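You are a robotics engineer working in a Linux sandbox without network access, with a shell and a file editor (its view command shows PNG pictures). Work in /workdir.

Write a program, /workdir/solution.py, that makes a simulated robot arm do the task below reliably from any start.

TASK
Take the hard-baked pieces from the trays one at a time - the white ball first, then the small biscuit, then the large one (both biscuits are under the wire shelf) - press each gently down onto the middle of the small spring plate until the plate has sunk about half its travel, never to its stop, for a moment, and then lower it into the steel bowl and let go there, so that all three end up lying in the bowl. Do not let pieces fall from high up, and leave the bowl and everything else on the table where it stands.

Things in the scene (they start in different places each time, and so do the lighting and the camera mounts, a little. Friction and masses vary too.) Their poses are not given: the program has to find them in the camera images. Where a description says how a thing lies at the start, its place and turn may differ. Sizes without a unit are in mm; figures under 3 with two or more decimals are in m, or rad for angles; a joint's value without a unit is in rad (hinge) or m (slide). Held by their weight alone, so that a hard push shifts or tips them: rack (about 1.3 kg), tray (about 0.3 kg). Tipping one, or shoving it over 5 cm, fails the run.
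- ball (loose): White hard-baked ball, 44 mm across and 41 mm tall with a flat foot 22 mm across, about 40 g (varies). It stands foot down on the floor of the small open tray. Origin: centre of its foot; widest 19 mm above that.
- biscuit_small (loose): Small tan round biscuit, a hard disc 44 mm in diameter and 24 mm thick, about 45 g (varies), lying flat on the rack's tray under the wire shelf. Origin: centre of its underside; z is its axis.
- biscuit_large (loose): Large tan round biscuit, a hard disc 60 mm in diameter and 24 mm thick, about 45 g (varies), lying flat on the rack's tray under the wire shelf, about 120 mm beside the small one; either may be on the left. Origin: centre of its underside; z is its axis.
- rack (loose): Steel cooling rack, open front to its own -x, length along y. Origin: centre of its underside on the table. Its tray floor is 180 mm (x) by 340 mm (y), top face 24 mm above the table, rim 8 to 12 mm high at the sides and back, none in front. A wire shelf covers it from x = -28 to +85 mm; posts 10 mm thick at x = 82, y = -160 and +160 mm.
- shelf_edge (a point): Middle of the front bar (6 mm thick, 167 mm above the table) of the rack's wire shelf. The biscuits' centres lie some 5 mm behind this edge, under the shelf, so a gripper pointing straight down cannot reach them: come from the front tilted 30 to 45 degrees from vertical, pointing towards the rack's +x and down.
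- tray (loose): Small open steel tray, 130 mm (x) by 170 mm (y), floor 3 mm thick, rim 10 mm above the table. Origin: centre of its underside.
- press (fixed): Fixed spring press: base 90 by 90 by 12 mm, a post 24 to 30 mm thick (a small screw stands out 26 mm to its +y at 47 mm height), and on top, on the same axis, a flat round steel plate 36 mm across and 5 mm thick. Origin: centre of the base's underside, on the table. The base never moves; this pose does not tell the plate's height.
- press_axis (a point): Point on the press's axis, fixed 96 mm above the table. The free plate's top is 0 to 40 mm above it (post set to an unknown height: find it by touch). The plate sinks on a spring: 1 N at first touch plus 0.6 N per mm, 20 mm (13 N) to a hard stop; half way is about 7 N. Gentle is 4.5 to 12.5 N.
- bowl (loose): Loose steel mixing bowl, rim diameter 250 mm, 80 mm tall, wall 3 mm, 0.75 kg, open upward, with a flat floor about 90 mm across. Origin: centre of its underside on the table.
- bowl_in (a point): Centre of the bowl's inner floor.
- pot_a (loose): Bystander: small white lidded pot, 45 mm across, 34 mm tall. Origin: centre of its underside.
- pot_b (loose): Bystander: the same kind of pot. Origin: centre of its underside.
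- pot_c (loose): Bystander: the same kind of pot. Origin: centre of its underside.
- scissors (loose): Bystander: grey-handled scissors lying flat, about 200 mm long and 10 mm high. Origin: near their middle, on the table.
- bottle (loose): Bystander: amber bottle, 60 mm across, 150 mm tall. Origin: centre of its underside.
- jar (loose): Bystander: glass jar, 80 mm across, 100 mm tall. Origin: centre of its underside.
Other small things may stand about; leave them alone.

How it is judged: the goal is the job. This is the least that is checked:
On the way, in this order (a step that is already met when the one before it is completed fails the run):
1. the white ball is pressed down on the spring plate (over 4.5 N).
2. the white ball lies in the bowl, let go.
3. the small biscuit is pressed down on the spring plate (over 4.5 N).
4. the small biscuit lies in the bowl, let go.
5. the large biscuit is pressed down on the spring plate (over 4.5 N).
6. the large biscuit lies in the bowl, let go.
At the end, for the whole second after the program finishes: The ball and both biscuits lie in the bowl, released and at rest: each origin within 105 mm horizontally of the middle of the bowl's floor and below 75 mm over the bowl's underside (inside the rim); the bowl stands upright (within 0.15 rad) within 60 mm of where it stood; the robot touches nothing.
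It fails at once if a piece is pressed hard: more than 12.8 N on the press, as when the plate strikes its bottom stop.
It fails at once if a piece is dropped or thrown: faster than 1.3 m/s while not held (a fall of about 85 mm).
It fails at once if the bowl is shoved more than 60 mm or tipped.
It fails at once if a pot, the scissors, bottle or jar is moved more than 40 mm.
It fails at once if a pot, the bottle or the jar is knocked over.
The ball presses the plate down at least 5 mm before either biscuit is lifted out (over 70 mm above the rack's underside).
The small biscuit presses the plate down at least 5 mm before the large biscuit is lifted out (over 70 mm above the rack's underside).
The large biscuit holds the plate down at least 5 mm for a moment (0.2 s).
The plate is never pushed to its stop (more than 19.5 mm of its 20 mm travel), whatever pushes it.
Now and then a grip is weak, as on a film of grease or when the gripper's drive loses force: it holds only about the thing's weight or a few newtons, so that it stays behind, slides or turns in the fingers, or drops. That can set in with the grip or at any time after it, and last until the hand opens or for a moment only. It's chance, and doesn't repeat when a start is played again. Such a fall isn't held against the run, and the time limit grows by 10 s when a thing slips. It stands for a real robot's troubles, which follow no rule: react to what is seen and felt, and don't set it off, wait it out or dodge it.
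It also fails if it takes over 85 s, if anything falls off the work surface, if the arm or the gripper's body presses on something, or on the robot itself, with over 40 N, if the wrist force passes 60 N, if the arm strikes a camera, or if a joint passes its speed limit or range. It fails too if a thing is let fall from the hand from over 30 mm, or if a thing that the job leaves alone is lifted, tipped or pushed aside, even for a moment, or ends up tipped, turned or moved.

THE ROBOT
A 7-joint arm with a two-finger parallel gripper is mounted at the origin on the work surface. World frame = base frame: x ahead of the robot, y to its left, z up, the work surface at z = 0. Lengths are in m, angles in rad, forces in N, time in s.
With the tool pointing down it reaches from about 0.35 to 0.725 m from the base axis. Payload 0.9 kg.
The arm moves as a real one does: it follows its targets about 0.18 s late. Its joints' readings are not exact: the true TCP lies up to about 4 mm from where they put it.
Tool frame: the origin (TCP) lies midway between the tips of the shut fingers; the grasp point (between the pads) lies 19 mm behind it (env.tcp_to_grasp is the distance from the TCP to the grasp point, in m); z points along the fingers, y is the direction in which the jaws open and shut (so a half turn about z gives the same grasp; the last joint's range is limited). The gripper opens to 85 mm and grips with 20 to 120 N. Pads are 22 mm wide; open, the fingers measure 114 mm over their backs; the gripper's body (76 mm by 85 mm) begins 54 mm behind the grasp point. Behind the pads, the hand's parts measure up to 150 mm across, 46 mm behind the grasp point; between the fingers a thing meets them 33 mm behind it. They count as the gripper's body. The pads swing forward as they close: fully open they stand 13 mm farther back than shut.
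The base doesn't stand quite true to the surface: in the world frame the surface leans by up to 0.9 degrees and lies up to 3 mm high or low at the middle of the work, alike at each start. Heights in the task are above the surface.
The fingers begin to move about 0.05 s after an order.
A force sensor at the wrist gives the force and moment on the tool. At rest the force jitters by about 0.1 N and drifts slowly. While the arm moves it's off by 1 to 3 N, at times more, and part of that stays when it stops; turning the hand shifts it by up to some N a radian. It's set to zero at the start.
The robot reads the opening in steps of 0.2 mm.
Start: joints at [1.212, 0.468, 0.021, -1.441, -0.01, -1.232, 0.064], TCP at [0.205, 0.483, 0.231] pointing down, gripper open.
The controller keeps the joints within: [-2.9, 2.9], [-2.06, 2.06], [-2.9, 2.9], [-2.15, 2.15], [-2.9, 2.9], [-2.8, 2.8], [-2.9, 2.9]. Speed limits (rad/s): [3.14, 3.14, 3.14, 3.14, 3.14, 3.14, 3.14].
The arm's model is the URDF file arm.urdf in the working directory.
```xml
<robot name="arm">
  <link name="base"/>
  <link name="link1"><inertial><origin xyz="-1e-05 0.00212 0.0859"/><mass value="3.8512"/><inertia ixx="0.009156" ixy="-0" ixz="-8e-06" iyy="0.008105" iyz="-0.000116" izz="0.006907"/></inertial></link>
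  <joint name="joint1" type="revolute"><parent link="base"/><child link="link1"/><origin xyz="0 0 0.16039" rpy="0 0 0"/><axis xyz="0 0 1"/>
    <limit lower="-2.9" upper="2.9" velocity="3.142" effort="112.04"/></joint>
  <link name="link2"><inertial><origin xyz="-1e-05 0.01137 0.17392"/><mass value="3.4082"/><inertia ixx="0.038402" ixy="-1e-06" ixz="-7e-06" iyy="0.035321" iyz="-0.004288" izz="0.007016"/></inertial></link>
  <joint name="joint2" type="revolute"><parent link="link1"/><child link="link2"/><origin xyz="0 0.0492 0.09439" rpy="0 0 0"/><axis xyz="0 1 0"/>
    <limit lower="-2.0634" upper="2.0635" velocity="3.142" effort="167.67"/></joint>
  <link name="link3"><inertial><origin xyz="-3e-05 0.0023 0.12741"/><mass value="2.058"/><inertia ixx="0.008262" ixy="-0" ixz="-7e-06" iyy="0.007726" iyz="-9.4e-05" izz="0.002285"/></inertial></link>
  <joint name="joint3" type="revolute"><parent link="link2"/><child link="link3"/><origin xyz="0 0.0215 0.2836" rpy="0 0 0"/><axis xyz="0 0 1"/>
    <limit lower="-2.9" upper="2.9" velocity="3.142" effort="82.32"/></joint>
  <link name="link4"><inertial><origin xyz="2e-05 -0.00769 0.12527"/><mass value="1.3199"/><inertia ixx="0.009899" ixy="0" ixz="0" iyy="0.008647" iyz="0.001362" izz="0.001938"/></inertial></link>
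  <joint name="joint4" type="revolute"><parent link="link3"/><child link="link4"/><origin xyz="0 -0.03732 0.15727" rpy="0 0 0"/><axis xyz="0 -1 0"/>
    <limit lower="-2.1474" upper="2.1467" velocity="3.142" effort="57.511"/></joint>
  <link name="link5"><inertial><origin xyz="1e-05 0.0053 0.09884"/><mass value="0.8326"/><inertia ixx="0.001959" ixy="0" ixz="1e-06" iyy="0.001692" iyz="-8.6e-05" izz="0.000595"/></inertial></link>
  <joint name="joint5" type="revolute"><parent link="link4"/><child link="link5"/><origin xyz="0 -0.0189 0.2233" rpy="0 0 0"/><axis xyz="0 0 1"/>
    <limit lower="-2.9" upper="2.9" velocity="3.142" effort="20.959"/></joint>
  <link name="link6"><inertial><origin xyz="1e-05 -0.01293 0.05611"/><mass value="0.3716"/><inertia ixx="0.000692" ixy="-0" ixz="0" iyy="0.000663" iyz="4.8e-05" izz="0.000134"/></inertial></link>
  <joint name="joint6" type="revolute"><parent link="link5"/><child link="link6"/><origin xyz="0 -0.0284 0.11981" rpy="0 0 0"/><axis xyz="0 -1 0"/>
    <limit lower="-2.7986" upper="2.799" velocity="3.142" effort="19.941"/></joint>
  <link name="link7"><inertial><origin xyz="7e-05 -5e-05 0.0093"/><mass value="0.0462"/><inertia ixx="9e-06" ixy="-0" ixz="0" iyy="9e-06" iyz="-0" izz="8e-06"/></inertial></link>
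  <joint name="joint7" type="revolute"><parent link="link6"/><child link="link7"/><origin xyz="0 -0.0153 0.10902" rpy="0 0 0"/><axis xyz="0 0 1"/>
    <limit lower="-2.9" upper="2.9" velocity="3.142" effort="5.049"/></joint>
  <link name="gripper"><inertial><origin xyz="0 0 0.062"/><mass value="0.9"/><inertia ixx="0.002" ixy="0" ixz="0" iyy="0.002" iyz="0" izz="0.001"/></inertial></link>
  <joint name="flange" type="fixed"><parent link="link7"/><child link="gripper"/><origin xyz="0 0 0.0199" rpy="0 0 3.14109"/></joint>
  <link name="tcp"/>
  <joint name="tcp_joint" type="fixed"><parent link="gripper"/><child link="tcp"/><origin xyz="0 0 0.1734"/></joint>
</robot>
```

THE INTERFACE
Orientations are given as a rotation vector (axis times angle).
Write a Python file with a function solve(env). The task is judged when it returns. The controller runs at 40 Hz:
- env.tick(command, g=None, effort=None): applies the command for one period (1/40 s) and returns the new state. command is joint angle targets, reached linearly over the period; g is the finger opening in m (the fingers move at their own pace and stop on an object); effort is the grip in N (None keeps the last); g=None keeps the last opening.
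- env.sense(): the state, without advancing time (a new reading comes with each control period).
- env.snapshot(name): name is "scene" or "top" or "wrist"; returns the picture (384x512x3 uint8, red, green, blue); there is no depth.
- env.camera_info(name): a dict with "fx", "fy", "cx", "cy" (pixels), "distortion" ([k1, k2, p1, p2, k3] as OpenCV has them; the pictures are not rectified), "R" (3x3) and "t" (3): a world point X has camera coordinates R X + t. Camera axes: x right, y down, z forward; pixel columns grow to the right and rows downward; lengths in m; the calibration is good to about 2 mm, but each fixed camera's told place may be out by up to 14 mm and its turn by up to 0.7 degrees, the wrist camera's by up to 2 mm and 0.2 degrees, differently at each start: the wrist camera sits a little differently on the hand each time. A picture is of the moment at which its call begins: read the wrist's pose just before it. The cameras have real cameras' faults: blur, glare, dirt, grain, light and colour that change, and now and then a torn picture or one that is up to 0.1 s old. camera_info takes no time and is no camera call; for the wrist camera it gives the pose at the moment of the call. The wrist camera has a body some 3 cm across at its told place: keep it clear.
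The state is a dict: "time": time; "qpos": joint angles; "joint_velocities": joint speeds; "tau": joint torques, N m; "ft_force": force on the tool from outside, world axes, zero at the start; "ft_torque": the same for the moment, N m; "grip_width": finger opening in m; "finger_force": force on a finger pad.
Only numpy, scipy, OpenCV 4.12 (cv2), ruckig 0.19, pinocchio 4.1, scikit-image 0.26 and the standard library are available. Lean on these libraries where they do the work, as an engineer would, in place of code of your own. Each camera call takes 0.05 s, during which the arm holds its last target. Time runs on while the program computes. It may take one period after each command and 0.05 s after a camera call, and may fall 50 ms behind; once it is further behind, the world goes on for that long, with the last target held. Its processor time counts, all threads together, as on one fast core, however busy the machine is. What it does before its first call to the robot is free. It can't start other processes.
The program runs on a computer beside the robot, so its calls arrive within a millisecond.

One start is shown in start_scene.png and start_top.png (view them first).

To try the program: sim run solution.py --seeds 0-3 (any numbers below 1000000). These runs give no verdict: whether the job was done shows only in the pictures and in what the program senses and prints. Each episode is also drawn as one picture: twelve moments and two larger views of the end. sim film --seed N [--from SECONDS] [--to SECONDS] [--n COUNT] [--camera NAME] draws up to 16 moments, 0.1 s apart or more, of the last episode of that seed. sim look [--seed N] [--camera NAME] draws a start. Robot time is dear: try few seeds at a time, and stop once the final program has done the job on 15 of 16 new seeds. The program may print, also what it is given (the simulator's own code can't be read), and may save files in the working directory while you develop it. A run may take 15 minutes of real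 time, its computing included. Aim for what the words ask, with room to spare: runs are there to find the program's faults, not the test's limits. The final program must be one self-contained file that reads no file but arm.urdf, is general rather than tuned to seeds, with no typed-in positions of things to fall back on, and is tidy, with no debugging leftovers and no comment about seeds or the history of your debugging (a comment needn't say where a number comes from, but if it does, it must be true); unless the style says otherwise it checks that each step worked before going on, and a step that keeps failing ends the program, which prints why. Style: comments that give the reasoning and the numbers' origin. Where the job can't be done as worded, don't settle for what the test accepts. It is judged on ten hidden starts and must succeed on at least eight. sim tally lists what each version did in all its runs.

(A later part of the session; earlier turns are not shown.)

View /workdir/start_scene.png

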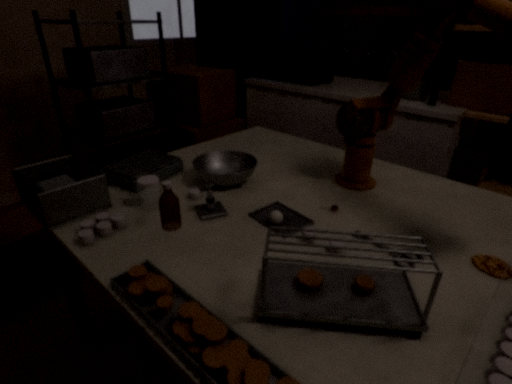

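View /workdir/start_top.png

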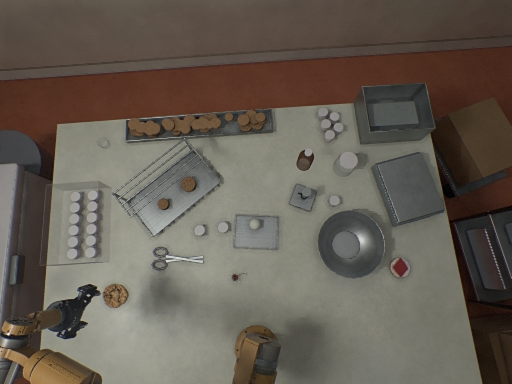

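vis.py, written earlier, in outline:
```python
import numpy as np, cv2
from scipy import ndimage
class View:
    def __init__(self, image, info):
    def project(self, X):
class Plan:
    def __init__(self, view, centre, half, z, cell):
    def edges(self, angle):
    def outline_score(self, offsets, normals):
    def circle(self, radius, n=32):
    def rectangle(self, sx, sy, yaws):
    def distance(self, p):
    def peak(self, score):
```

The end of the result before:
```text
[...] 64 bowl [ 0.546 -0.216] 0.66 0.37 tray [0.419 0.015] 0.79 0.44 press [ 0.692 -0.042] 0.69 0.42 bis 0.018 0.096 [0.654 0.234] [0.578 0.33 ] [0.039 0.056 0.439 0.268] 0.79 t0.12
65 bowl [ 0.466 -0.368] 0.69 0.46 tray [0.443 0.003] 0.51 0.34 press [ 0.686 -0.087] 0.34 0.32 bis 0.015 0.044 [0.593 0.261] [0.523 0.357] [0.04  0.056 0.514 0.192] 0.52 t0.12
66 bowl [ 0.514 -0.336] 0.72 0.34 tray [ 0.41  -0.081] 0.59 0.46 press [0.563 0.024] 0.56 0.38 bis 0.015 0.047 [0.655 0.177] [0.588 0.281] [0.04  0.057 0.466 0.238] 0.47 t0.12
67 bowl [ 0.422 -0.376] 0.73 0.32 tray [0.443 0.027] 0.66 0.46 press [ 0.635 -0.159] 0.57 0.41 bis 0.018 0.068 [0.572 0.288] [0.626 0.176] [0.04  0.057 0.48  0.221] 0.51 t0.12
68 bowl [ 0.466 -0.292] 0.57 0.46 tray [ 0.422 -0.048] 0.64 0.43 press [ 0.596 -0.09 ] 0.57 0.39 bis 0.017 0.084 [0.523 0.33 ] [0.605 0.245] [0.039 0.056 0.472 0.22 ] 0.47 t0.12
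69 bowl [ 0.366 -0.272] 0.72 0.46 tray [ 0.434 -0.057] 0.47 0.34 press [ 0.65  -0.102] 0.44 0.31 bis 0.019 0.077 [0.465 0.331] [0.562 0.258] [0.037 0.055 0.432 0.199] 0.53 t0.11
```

```bash
cd /workdir; cat > kin.py <<'E'
import numpy as np, pinocchio as pin
M=pin.buildModelFromUrdf('arm.urdf'); D=M.createData(); F=M.getFrameId('tcp')
LIM=np.array([2.9,2.06,2.9,2.15,2.9,2.8,2.9])
Q0=np.array([1.212,0.468,0.021,-1.441,-0.01,-1.232,0.064])
def fk(q):
    pin.framesForwardKinematics(M,D,q); T=D.oMf[F]; return T.translation.copy(),T.rotation.copy()
def rot(yaw,tilt):
    c,s=np.cos(yaw),np.sin(yaw); u=np.array([c,s,0]); z=u*np.sin(tilt)-np.array([0,0,np.cos(tilt)]); y=np.array([s,-c,0]); return np.c_[np.cross(y,z),y,z]
def ik(p,R,q,n=40):
    q=q.copy()
    for _ in range(n):
        J=pin.computeFrameJacobian(M,D,q,F,pin.LOCAL_WORLD_ALIGNED); pp,RR=fk(q)
        e=np.r_[p-pp,pin.log3(R@RR.T)]; J=np.vstack([J,[0,0,1,0,0,0,0]]); e=np.r_[e,-q[2]]
        dq=np.linalg.solve(J.T@J+1e-5*np.eye(7),J.T@e); q+=dq*min(1,.4/np.abs(dq).max())
    return q
if __name__=='__main__':
  np.set_printoptions(precision=2,suppress=True,linewidth=150)
  for z in (.035,.08,.13,.2,.25):
    print('z',z)
    for r in (.4,.45,.5,.55,.6,.65,.7,.75):
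      print(r,np.array([ik(np.array([r,0,z]),rot(y,np.radians(t)),np.r_[0,Q0[1:]])[3] for y in (0,.5,-.5,1,-1) for t in (0,30,38,44)]))
  print(ik(np.array([.6,0,.035]),rot(0,.75),np.r_[0,Q0[1:]]),ik(np.array([.55,0,.13]),rot(-1,.75),np.r_[0,Q0[1:]]))
E
python kin.py
```

```text
z 0.035
0.4 [-2.07 -2.52 -2.64 -2.71 -2.07 -2.33 -2.42 -2.47 -2.07 -2.54 -2.62 -2.66 -2.07 -2.15 -2.16 -2.17 -2.07 -2.39 -2.41 -2.42]
0.45 [-1.92 -2.37 -2.49 -2.56 -1.92 -2.19 -2.28 -2.33 -1.92 -2.41 -2.48 -2.53 -1.92 -2.02 -2.03 -2.04 -1.92 -2.25 -2.28 -2.29]
0.5 [-1.76 -2.22 -2.34 -2.42 -1.76 -2.05 -2.13 -2.19 -1.76 -2.28 -2.35 -2.4  -1.76 -1.88 -1.9  -1.9  -1.76 -2.1  -2.13 -2.15]
0.55 [-1.58 -2.02 -2.19 -2.27 -1.58 -1.91 -1.98 -2.04 -1.58 -2.14 -2.21 -2.26 -1.58 -1.73 -1.75 -1.76 -1.58 -1.93 -1.98 -2.  ]
0.6 [-1.39 -1.9  -2.04 -2.12 -1.39 -1.76 -1.83 -1.89 -1.39 -1.99 -2.07 -2.12 -1.39 -1.57 -1.59 -1.61 -1.39 -1.76 -1.82 -1.85]
0.65 [-1.18 -1.81 -1.87 -1.96 -1.18 -1.61 -1.68 -1.73 -1.18 -1.82 -1.92 -1.97 -1.18 -1.4  -1.43 -1.44 -1.18 -1.57 -1.64 -1.67]
0.7 [-0.92 -1.62 -1.69 -1.79 -0.92 -1.44 -1.52 -1.57 -0.92 -1.62 -1.76 -1.81 -0.92 -1.2  -1.24 -1.26 -0.92 -1.37 -1.44 -1.48]
0.75 [-0.56 -1.42 -1.62 -1.6  -0.56 -1.26 -1.34 -1.4  -0.56 -1.41 -1.57 -1.64 -0.56 -0.98 -1.03 -1.05 -0.56 -1.13 -1.22 -1.27]
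z 0.08
0.4 [-2.04 -2.47 -2.6  -2.69 -2.04 -2.3  -2.39 -2.45 -2.04 -2.54 -2.61 -2.66 -2.04 -2.14 -2.15 -2.16 -2.04 -2.36 -2.39 -2.41]
0.45 [-1.89 -2.31 -2.46 -2.55 -1.89 -2.17 -2.25 -2.31 -1.89 -2.41 -2.48 -2.53 -1.89 -2.   -2.02 -2.04 -1.89 -2.21 -2.26 -2.28]
0.5 [-1.73 -2.17 -2.32 -2.4  -1.73 -2.04 -2.11 -2.18 -1.73 -2.27 -2.35 -2.4  -1.73 -1.86 -1.89 -1.9  -1.73 -2.06 -2.12 -2.14]
0.55 [-1.55 -2.14 -2.17 -2.26 -1.55 -1.9  -1.97 -2.03 -1.55 -2.13 -2.21 -2.26 -1.55 -1.72 -1.74 -1.76 -1.55 -1.91 -1.96 -1.99]
0.6 [-1.36 -2.   -2.   -2.11 -1.36 -1.76 -1.82 -1.88 -1.36 -1.96 -2.07 -2.12 -1.36 -1.56 -1.59 -1.6  -1.36 -1.73 -1.8  -1.84]
0.65 [-1.14 -1.78 -1.84 -1.95 -1.14 -1.6  -1.67 -1.73 -1.14 -1.78 -1.91 -1.97 -1.14 -1.38 -1.42 -1.44 -1.14 -1.55 -1.62 -1.66]
0.7 [-0.88 -1.6  -1.79 -1.77 -0.88 -1.43 -1.51 -1.57 -0.88 -1.59 -1.74 -1.81 -0.88 -1.19 -1.23 -1.26 -0.88 -1.34 -1.42 -1.47]
0.75 [-0.5  -1.4  -1.58 -1.59 -0.5  -1.24 -1.34 -1.4  -0.5  -1.38 -1.55 -1.64 -0.5  -0.96 -1.02 -1.05 -0.5  -1.1  -1.2  -1.26]
z 0.13
0.4 [-1.98 -2.51 -2.53 -2.63 -1.98 -2.27 -2.34 -2.4  -1.98 -2.5  -2.58 -2.64 -1.98 -2.1  -2.13 -2.14 -1.98 -2.3  -2.35 -2.37]
0.45 [-1.83 -2.39 -2.39 -2.5  -1.83 -2.14 -2.21 -2.27 -1.83 -2.36 -2.46 -2.51 -1.83 -1.97 -2.   -2.01 -1.83 -2.16 -2.22 -2.25]
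0.5 [-1.67 -2.26 -2.25 -2.36 -1.67 -2.01 -2.08 -2.14 -1.67 -2.22 -2.33 -2.38 -1.67 -1.83 -1.86 -1.88 -1.67 -2.01 -2.08 -2.11]
0.55 [-1.5  -2.07 -2.13 -2.22 -1.5  -1.88 -1.95 -2.   -1.5  -2.07 -2.19 -2.25 -1.5  -1.69 -1.72 -1.74 -1.5  -1.86 -1.93 -1.97]
0.6 [-1.31 -1.9  -1.98 -2.07 -1.31 -1.73 -1.8  -1.86 -1.31 -1.9  -2.04 -2.11 -1.31 -1.53 -1.56 -1.59 -1.31 -1.69 -1.76 -1.81]
0.65 [-1.09 -1.73 -1.92 -1.89 -1.09 -1.58 -1.65 -1.71 -1.09 -1.73 -1.88 -1.96 -1.09 -1.35 -1.39 -1.42 -1.09 -1.5  -1.59 -1.64]
0.7 [-0.81 -1.56 -1.73 -1.74 -0.81 -1.4  -1.49 -1.55 -0.81 -1.54 -1.7  -1.79 -0.81 -1.15 -1.2  -1.24 -0.81 -1.3  -1.39 -1.45]
0.75 [-0.38 -1.36 -1.53 -1.68 -0.38 -1.21 -1.32 -1.38 -0.38 -1.33 -1.5  -1.61 -0.38 -0.92 -0.99 -1.03 -0.38 -1.05 -1.16 -1.23]
z 0.2
0.4 [-1.88 -2.36 -2.58 -2.44 -1.88 -2.19 -2.25 -2.31 -1.88 -2.36 -2.48 -2.56 -1.88 -2.02 -2.05 -2.08 -1.88 -2.18 -2.25 -2.29]
0.45 [-1.73 -2.23 -2.41 -2.33 -1.73 -2.07 -2.14 -2.2  -1.73 -2.24 -2.37 -2.44 -1.73 -1.9  -1.93 -1.95 -1.73 -2.06 -2.13 -2.17]
0.5 [-1.58 -2.1  -2.28 -2.18 -1.58 -1.95 -2.02 -2.07 -1.58 -2.1  -2.24 -2.32 -1.58 -1.76 -1.8  -1.83 -1.58 -1.92 -1.99 -2.04]
0.55 [-1.4  -1.96 -2.14 -2.13 -1.4  -1.81 -1.89 -1.95 -1.4  -1.96 -2.1  -2.19 -1.4  -1.61 -1.66 -1.69 -1.4  -1.77 -1.85 -1.9 ]
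0.6 [-1.2  -1.81 -1.97 -2.   -1.2  -1.67 -1.75 -1.81 -1.2  -1.8  -1.95 -2.05 -1.2  -1.45 -1.5  -1.53 -1.2  -1.6  -1.69 -1.74]
0.65 [-0.97 -1.65 -1.81 -1.96 -0.97 -1.51 -1.6  -1.66 -0.97 -1.63 -1.79 -1.89 -0.97 -1.27 -1.33 -1.37 -0.97 -1.41 -1.51 -1.57]
0.7 [-0.66 -1.47 -1.64 -1.79 -0.66 -1.33 -1.44 -1.51 -0.66 -1.44 -1.61 -1.73 -0.66 -1.07 -1.14 -1.18 -0.66 -1.2  -1.31 -1.38]
0.75 [-0.09 -1.28 -1.45 -1.58  0.12 -1.13 -1.26 -1.34 -0.11 -1.23 -1.42 -1.54  0.   -0.82 -0.91 -0.96  0.37 -0.95 -1.07 -1.15]
z 0.25
0.4 [-1.79 -2.24 -2.39 -2.57 -1.79 -2.11 -2.18 -2.23 -1.79 -2.24 -2.37 -2.46 -1.79 -1.94 -1.98 -2.01 -1.79 -2.09 -2.16 -2.21]
0.45 [-1.64 -2.13 -2.28 -2.47 -1.64 -2.   -2.07 -2.13 -1.64 -2.13 -2.27 -2.36 -1.64 -1.82 -1.86 -1.89 -1.64 -1.97 -2.04 -2.09]
0.5 [-1.49 -2.01 -2.16 -2.29 -1.49 -1.87 -1.95 -2.01 -1.49 -2.   -2.15 -2.24 -1.49 -1.69 -1.73 -1.76 -1.49 -1.83 -1.91 -1.97]
0.55 [-1.31 -1.87 -2.02 -2.2  -1.31 -1.74 -1.83 -1.89 -1.31 -1.86 -2.01 -2.11 -1.31 -1.54 -1.59 -1.63 -1.31 -1.68 -1.77 -1.83]
0.6 [-1.11 -1.73 -1.88 -2.02 -1.11 -1.6  -1.69 -1.76 -1.11 -1.71 -1.87 -1.97 -1.11 -1.38 -1.44 -1.48 -1.11 -1.52 -1.61 -1.67]
0.65 [-0.86 -1.57 -1.73 -1.85 -0.86 -1.44 -1.54 -1.61 -0.86 -1.54 -1.71 -1.82 -0.86 -1.2  -1.26 -1.31 -0.86 -1.33 -1.43 -1.5 ]
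0.7 [-0.5  -1.4  -1.56 -1.69 -0.5  -1.26 -1.38 -1.46 -0.5  -1.36 -1.53 -1.65 -0.5  -0.99 -1.07 -1.12 -0.5  -1.11 -1.23 -1.31]
0.75 [ 0.16 -1.2  -1.38 -1.51  0.16 -1.05 -1.19 -1.28  0.16 -1.14 -1.33 -1.46  0.08 -0.72 -0.83 -0.89  0.09 -0.84 -0.99 -1.08]
[ 0.07  0.73 -0.   -2.1   0.12  0.44 -0.05] [ 0.38  0.61 -0.   -1.96 -1.16 -0.82  2.32]
```

```bash
cd /workdir; cat > mot.py <<'E'
import numpy as np, pinocchio as pin
DT=1/40
MODEL=pin.buildModelFromUrdf('arm.urdf'); DATA=MODEL.createData(); TCP=MODEL.getFrameId('tcp')
LIMIT=np.array([2.9,2.06,2.9,2.15,2.9,2.8,2.9])
def forward(q):
    pin.framesForwardKinematics(MODEL,DATA,q); T=DATA.oMf[TCP]; return T.translation.copy(),T.rotation.copy()
def attitude(yaw,tilt):
    c,s,ct,st=np.cos(yaw),np.sin(yaw),np.cos(tilt),np.sin(tilt)
    return np.array([[c*ct,s,c*st],[s*ct,-c,s*st],[st,0,-ct]])
POSTURE=np.array([0,0,1,0,.25,0,0])
def track(q,pose,relax=0.08):
    R=attitude(*pose[3:])
    for k in range(3):
        J=pin.computeFrameJacobian(MODEL,DATA,q,TCP,pin.LOCAL_WORLD_ALIGNED); T=DATA.oMf[TCP]
        e=np.r_[pose[:3]-T.translation,pin.log3(R@T.rotation.T)]
        bias=-relax*POSTURE*q*(k==0)
        q=q+bias+J.T@np.linalg.solve(J@J.T+1e-5*np.eye(6),e-J@bias)
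    return q
def smooth(s):
    s=np.clip(s,0,1); return s-np.sin(2*np.pi*s)/(2*np.pi)*0.0+0*s if False else s*s*s*(10-15*s+6*s*s)
def route(start,points,speed=1.):
    legs=np.diff(np.vstack([start,points]),axis=0)
    T=np.array([max(.3,1.9*np.linalg.norm(l[:3])**.5,.95*np.abs(l[3:]).max()**.5) for l in legs])/speed
    begin=np.r_[0,np.cumsum(T[:-1]-.4*np.minimum(T[:-1],T[1:]))]
    t=np.arange(1,np.ceil((begin+T).max()/DT)+1)*DT
    return start+smooth((t[:,None]-begin)/T)@legs
E
cat > probe2.py <<'E'
import sys; sys.path.insert(0,'/workdir')
import numpy as np, pickle, os, time
from vis import *; from mot import *
def solve(env):
    np.set_printoptions(precision=3,suppress=True)
    S={'log':[],'shots':[]}
    s=env.sense(); st={'q':s['qpos'].copy()}; p,R=forward(st['q']); st['pose']=np.r_[p,np.arctan2(R[1,0],R[0,0]),0]
    def tick(q,g=None):
        s=env.tick(q,g); S['log'].append((q,s)); st['q']=q
    def go(*pts):
        for p in route(st['pose'],np.array(pts)): tick(track(st['q'],p))
        st['pose']=p
        for _ in range(16): tick(st['q'])
    def shot(n,cam='wrist'):
        i=env.camera_info(cam); S['shots'].append((n,[env.snapshot(cam) for _ in range(2)],i,env.sense()))
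    shot('top','top'); shot('scene','scene')
    v=View(np.mean(S['shots'][0][1],0),S['shots'][0][2])
    hi=Plan(v,(.53,0),(.4,.68),.08,.004); bowl=hi.peak(hi.circle(.124,48))[0]
    mid=Plan(v,(.53,0),(.27,.45),.045,.003)
    bl=[b for b in mid.tan_blobs() if .03<b[1]<.08]
    c,a,b=min([(abs(np.linalg.norm(a[0]-b[0])-.12)+abs(a[1]-.040)+abs(b[1]-.056),a[0],b[0]) for a in bl for b in bl if a is not b],key=lambda p:p[0])
    lo=Plan(v,(.53,0),(.32,.6),.01,.003); r=lo.distance((0,0)); ok=(r>.3)&(r<.8)&(lo.distance(bowl)>.125)&(lo.distance((a+b)/2)>.18)
    sc,yw=lo.rectangle(.128,.168,np.radians(np.arange(-90,90,5))); tray=lo.peak(sc*ok)[0]; ok&=lo.distance(tray)>.1
    sc,yw=lo.rectangle(.09,.09,np.radians(np.arange(0,90,7.5))); pr=lo.peak(sc*ok)[0]
    S['est']=dict(bowl=bowl,small=a,large=b,tray=tray,press=pr); print(S['est'])
    u=np.array([(a-b)[1],-(a-b)[0]]); u/=np.linalg.norm(u); u*=np.sign(u@a); yaw=np.arctan2(u[1],u[0])
    go([*((a+b)/2-.09*u),.24,yaw,.3]); shot('rack')
    go([*(a-.085*u),.22,yaw,.3],[*(a-.085*u),.10,yaw,.3]); shot('small')
    y=np.arctan2(pr[1],pr[0]); u2=pr[:2]/np.linalg.norm(pr[:2])
    go([*(a-.085*u),.22,yaw,.3],[*(pr[:2]-.06*u2),.21,y,.15]); shot('press')
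    y=np.arctan2(bowl[1],bowl[0])
    go([*(bowl[:2]),.22,y,0]); shot('bowl')
    go([*(tray[:2]),.20,0,0]); shot('ball')
    go([*(tray[:2]),.10,0,0]); shot('ball2')
    for _ in range(30): tick(st['q'],.044)
    shot('g44')
    pickle.dump(S,open('data/w%d.pkl'%int(abs(pr[0]*1e6+pr[1]*1e3)),'wb'))
E
sim run probe2.py --seeds 20-23; ls data
```

```text
seed 20: ran (11.92 s, 0.14 s of it while the program computed)
  peaks (forces smoothed over 0.04 s; joint_speed as a share of its limit): {'wrist_N': 1.48, 'joint_speed': 0.4}
  printed:
    {'bowl': array([ 0.434, -0.408,  0.08 ]), 'small': array([0.624, 0.173]), 'large': array([0.547, 0.273]), 'tray': array([ 0.425, -0.108,  0.01 ]), 'press': array([ 0.701, -0.09 ,  0.01 ])}
seed 21: ran (11.8 s, 0.15 s of it while the program computed)
  peaks (forces smoothed over 0.04 s; joint_speed as a share of its limit): {'wrist_N': 1.74, 'joint_speed': 0.39}
  printed:
    {'bowl': array([ 0.574, -0.288,  0.08 ]), 'small': array([0.668, 0.281]), 'large': array([0.605, 0.387]), 'tray': array([0.464, 0.036, 0.01 ]), 'press': array([ 0.659, -0.036,  0.01 ])}
seed 22: ran (11.86 s, 0.16 s of it while the program computed)
  peaks (forces smoothed over 0.04 s; joint_speed as a share of its limit): {'wrist_N': 1.5, 'joint_speed': 0.39}
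  printed:
    {'bowl': array([ 0.414, -0.372,  0.08 ]), 'small': array([0.599, 0.218]), 'large': array([0.515, 0.303]), 'tray': array([ 0.425, -0.042,  0.01 ]), 'press': array([ 0.602, -0.135,  0.01 ])}
seed 23: ran (11.72 s, 0.14 s of it while the program computed)
  peaks (forces smoothed over 0.04 s; joint_speed as a share of its limit): {'wrist_N': 1.64, 'joint_speed': 0.34}
  printed:
    {'bowl': array([ 0.434, -0.28 ,  0.08 ]), 'small': array([0.631, 0.278]), 'large': array([0.667, 0.164]), 'tray': array([ 0.422, -0.066,  0.01 ]), 'press': array([ 0.626, -0.159,  0.01 ])}
seed 20 drawn, picture: /workdir/pics/film_6_20.png
seed 21 drawn, picture: /workdir/pics/film_6_21.png
seed 22 drawn, picture: /workdir/pics/film_6_22.png
seed 23 drawn, picture: /workdir/pics/film_6_23.png
4 run
p0.pkl
p1.pkl
w601865.pkl
w625841.pkl
w658964.pkl
w700910.pkl
```

```bash
cd /workdir; cat > t3.py <<'E'
import pickle,glob,cv2,numpy as np
from mot import *
np.set_printoptions(precision=3,suppress=True,linewidth=160)
for k,f in enumerate(sorted(glob.glob('data/w*.pkl'))):
    S=pickle.load(open(f,'rb'))
    ims=[s[1][0][...,::-1] for s in S['shots']]
    ims[1]=np.clip(ims[1]*2.5,0,255).astype('u1')
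    cv2.imwrite(f'm{k}.png',np.vstack([np.hstack(ims[i:i+3]) for i in (0,3,6)]))
L=S['log']
for q,s in L[15:75:2]: print('%.2f'%s['time'],forward(q)[0],(forward(s['qpos'])[0]-forward(q)[0])*1e3,s['ft_force'])
print([(s['grip_width'].__round__(4)) for q,s in L[-30:]])
E
python t3.py
```

View /workdir/m0.png

View /workdir/m2.png

View /workdir/m3.png

```text
0.74 [0.262 0.425 0.232] [-39.634  40.573  -1.31 ] [-2.292  1.236 -2.153]
0.79 [0.28  0.406 0.233] [-47.584  49.143  -1.519] [-1.451  0.096 -1.094]
0.84 [0.301 0.385 0.234] [-55.013  57.36   -1.669] [-3.527  1.027  0.049]
0.89 [0.322 0.363 0.234] [-61.423  64.694  -1.726] [-1.549 -0.373  0.831]
0.94 [0.345 0.34  0.235] [-66.507  70.732  -1.735] [-2.339 -0.951 -0.095]
0.99 [0.368 0.317 0.236] [-70.082  75.243  -1.686] [1.602 1.995 3.41 ]
1.04 [0.391 0.294 0.236] [-72.054  78.023  -1.612] [4.229 1.613 0.285]
1.09 [0.413 0.271 0.237] [-72.353  78.933  -1.533] [4.076 0.799 0.923]
1.14 [0.433 0.25  0.238] [-71.003  77.957  -1.422] [ 2.412 -0.336  1.361]
1.19 [0.452 0.231 0.238] [-68.024  75.071  -1.297] [-1.506  4.059  2.591]
1.24 [0.469 0.214 0.239] [-63.53   70.371  -1.169] [-1.131  1.848  0.48 ]
1.29 [0.483 0.2   0.239] [-58.16   63.696  -0.875] [0.961 0.229 0.598]
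1.34 [0.494 0.188 0.239] [-52.258  55.179  -0.585] [ 0.516 -2.241 -0.876]
1.39 [0.503 0.179 0.24 ] [-44.547  45.192  -0.03 ] [ 3.123 -1.524  2.22 ]
1.44 [0.509 0.173 0.24 ] [-36.023  34.747   0.482] [ 1.618 -2.578  0.531]
1.49 [0.513 0.17  0.24 ] [-27.775  25.136   0.766] [ 1.794 -2.698  0.896]
1.54 [0.514 0.168 0.24 ] [-20.23   16.571   0.928] [ 1.256 -2.644  0.99 ]
1.59 [0.515 0.168 0.24 ] [-13.854   9.389   1.017] [ 1.29  -3.415 -0.417]
1.64 [0.515 0.168 0.24 ] [-9.228  4.142  1.078] [ 1.872 -2.283 -0.823]
1.69 [0.515 0.168 0.24 ] [-6.315  0.977  1.164] [ 1.144 -0.514  0.112]
1.74 [0.515 0.168 0.24 ] [-4.453 -0.299  1.224] [ 0.866 -0.586  0.703]
1.79 [0.515 0.168 0.24 ] [-3.195 -0.435  1.184] [0.906 0.272 0.493]
1.84 [0.515 0.168 0.24 ] [-2.349 -0.17   1.038] [0.863 0.278 0.645]
1.89 [0.515 0.168 0.24 ] [-1.78   0.111  0.824] [0.906 0.25  0.502]
1.94 [0.515 0.168 0.24 ] [-1.406  0.333  0.601] [0.857 0.072 0.372]
1.99 [0.515 0.168 0.24 ] [-1.125  0.457  0.407] [ 0.852 -0.207  0.7  ]
2.14 [0.515 0.168 0.24 ] [-0.664  0.637  0.117] [ 0.777 -0.18   0.796]
2.19 [0.516 0.166 0.239] [-1.661  1.757  0.62 ] [ 0.447 -0.074  0.902]
2.24 [0.519 0.163 0.238] [-4.815  5.273  2.175] [0.738 0.148 1.047]
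2.29 [0.525 0.156 0.235] [-9.878 10.973  4.612] [ 0.443 -0.065  1.369]
[0.0853, 0.0853, 0.083, 0.0799, 0.0766, 0.0731, 0.0699, 0.0662, 0.0627, 0.0591, 0.0554, 0.0515, 0.0479, 0.0448, 0.0442, 0.044, 0.044, 0.044, 0.044, 0.044, 0.044, 0.044, 0.044, 0.044, 0.044, 0.044, 0.044, 0.044, 0.044, 0.044]
```

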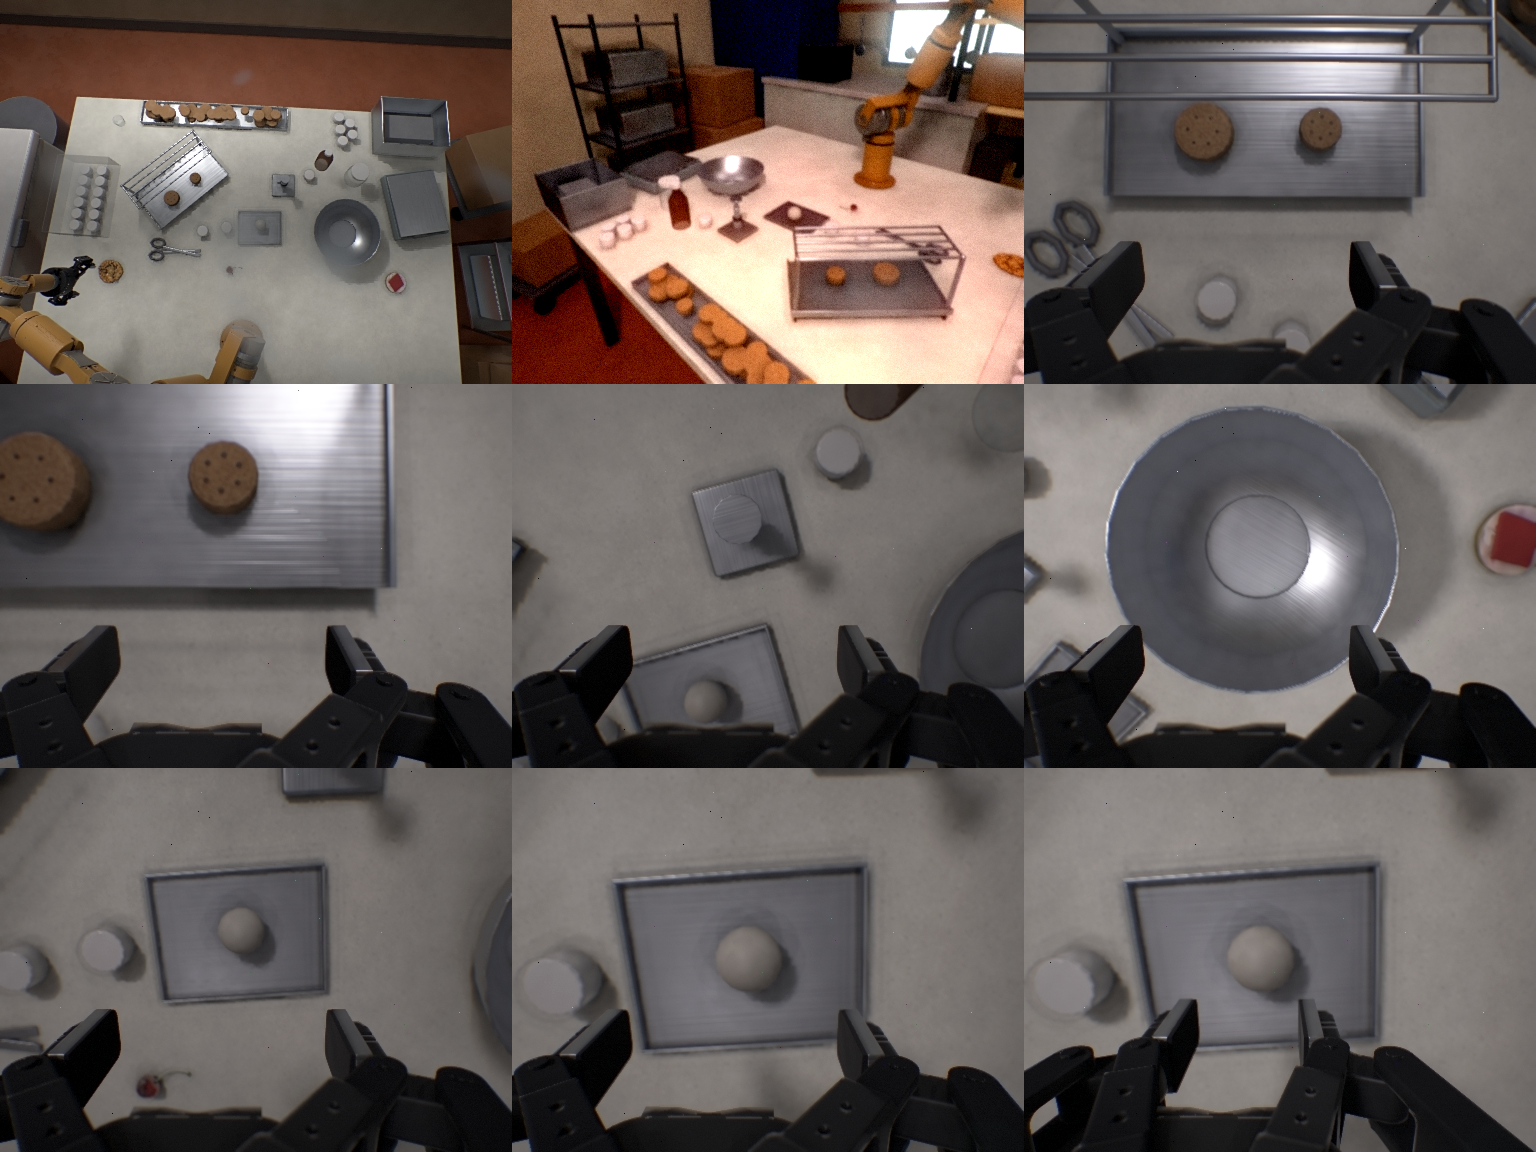

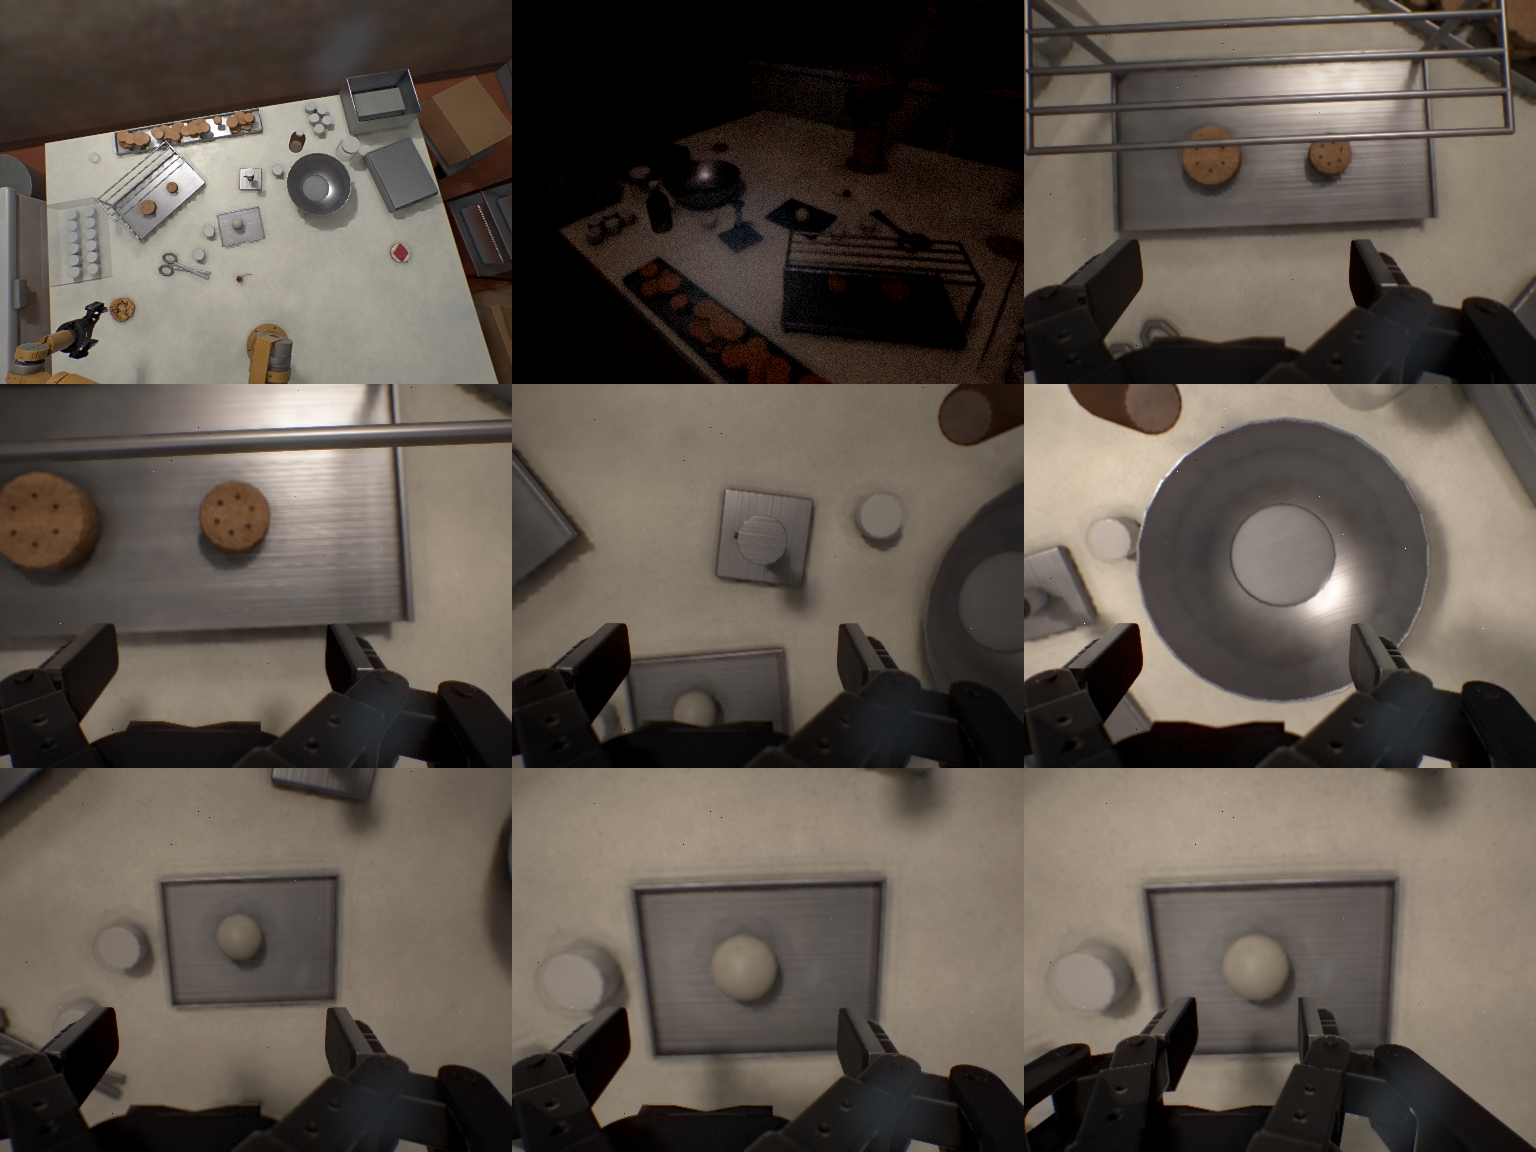

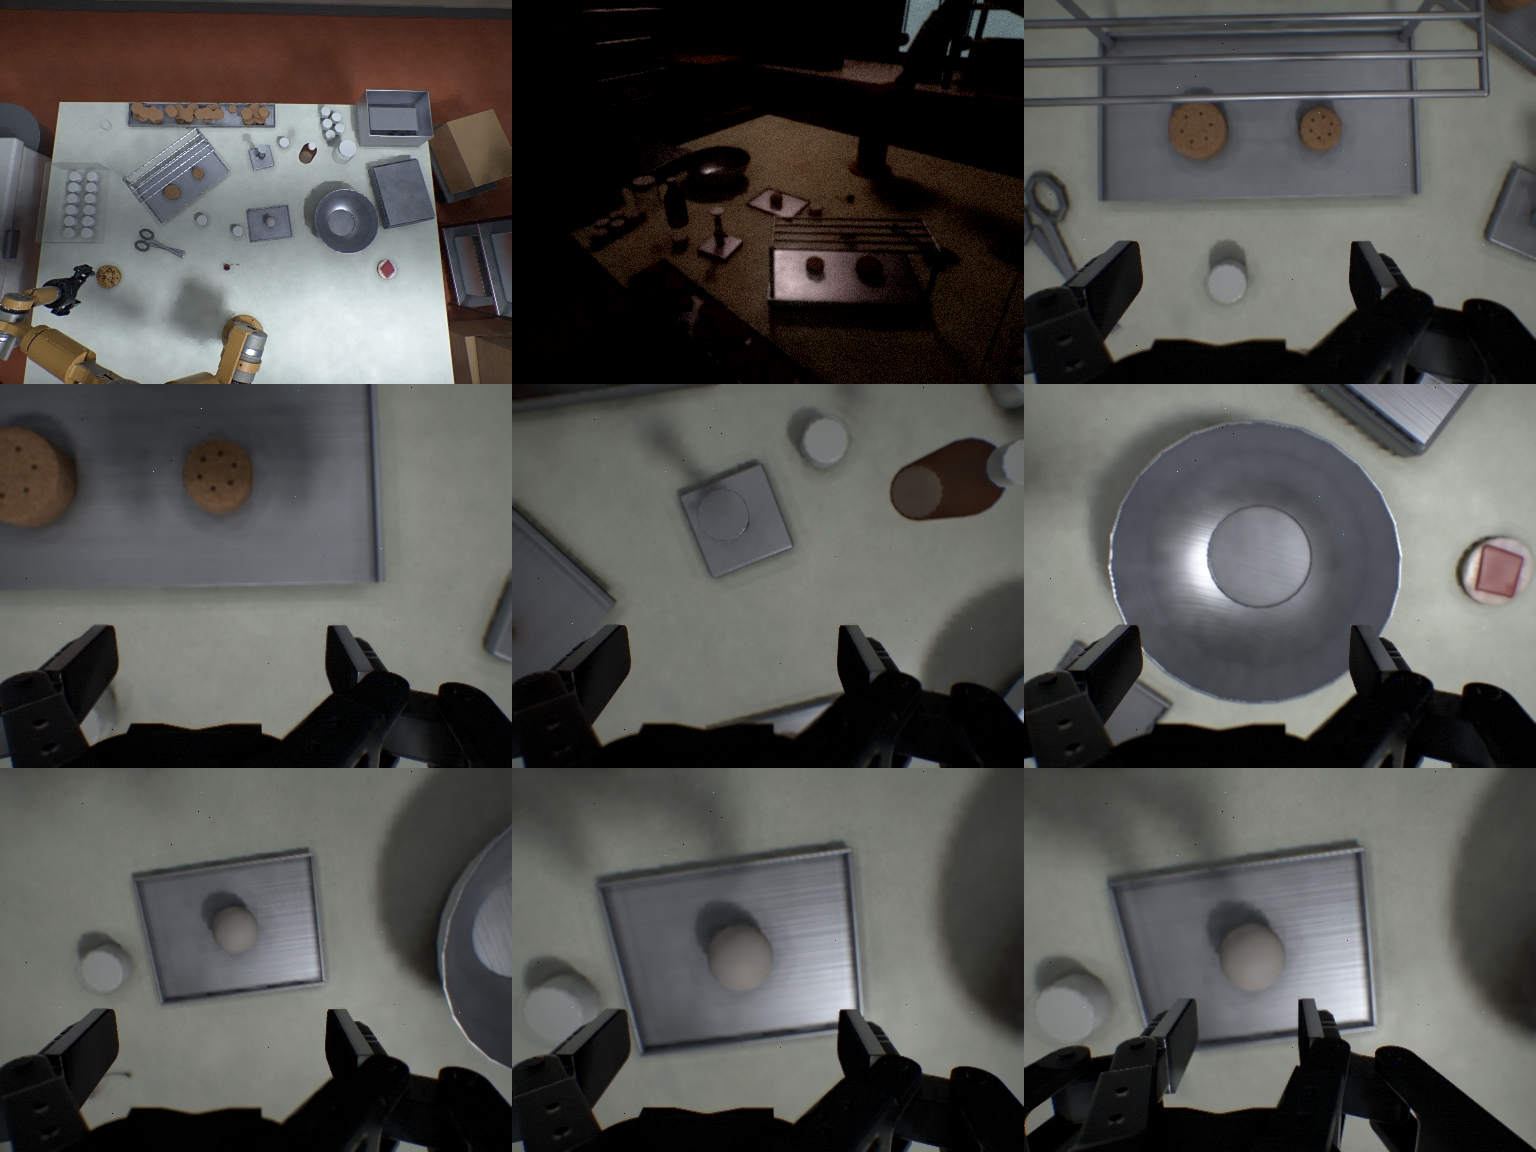

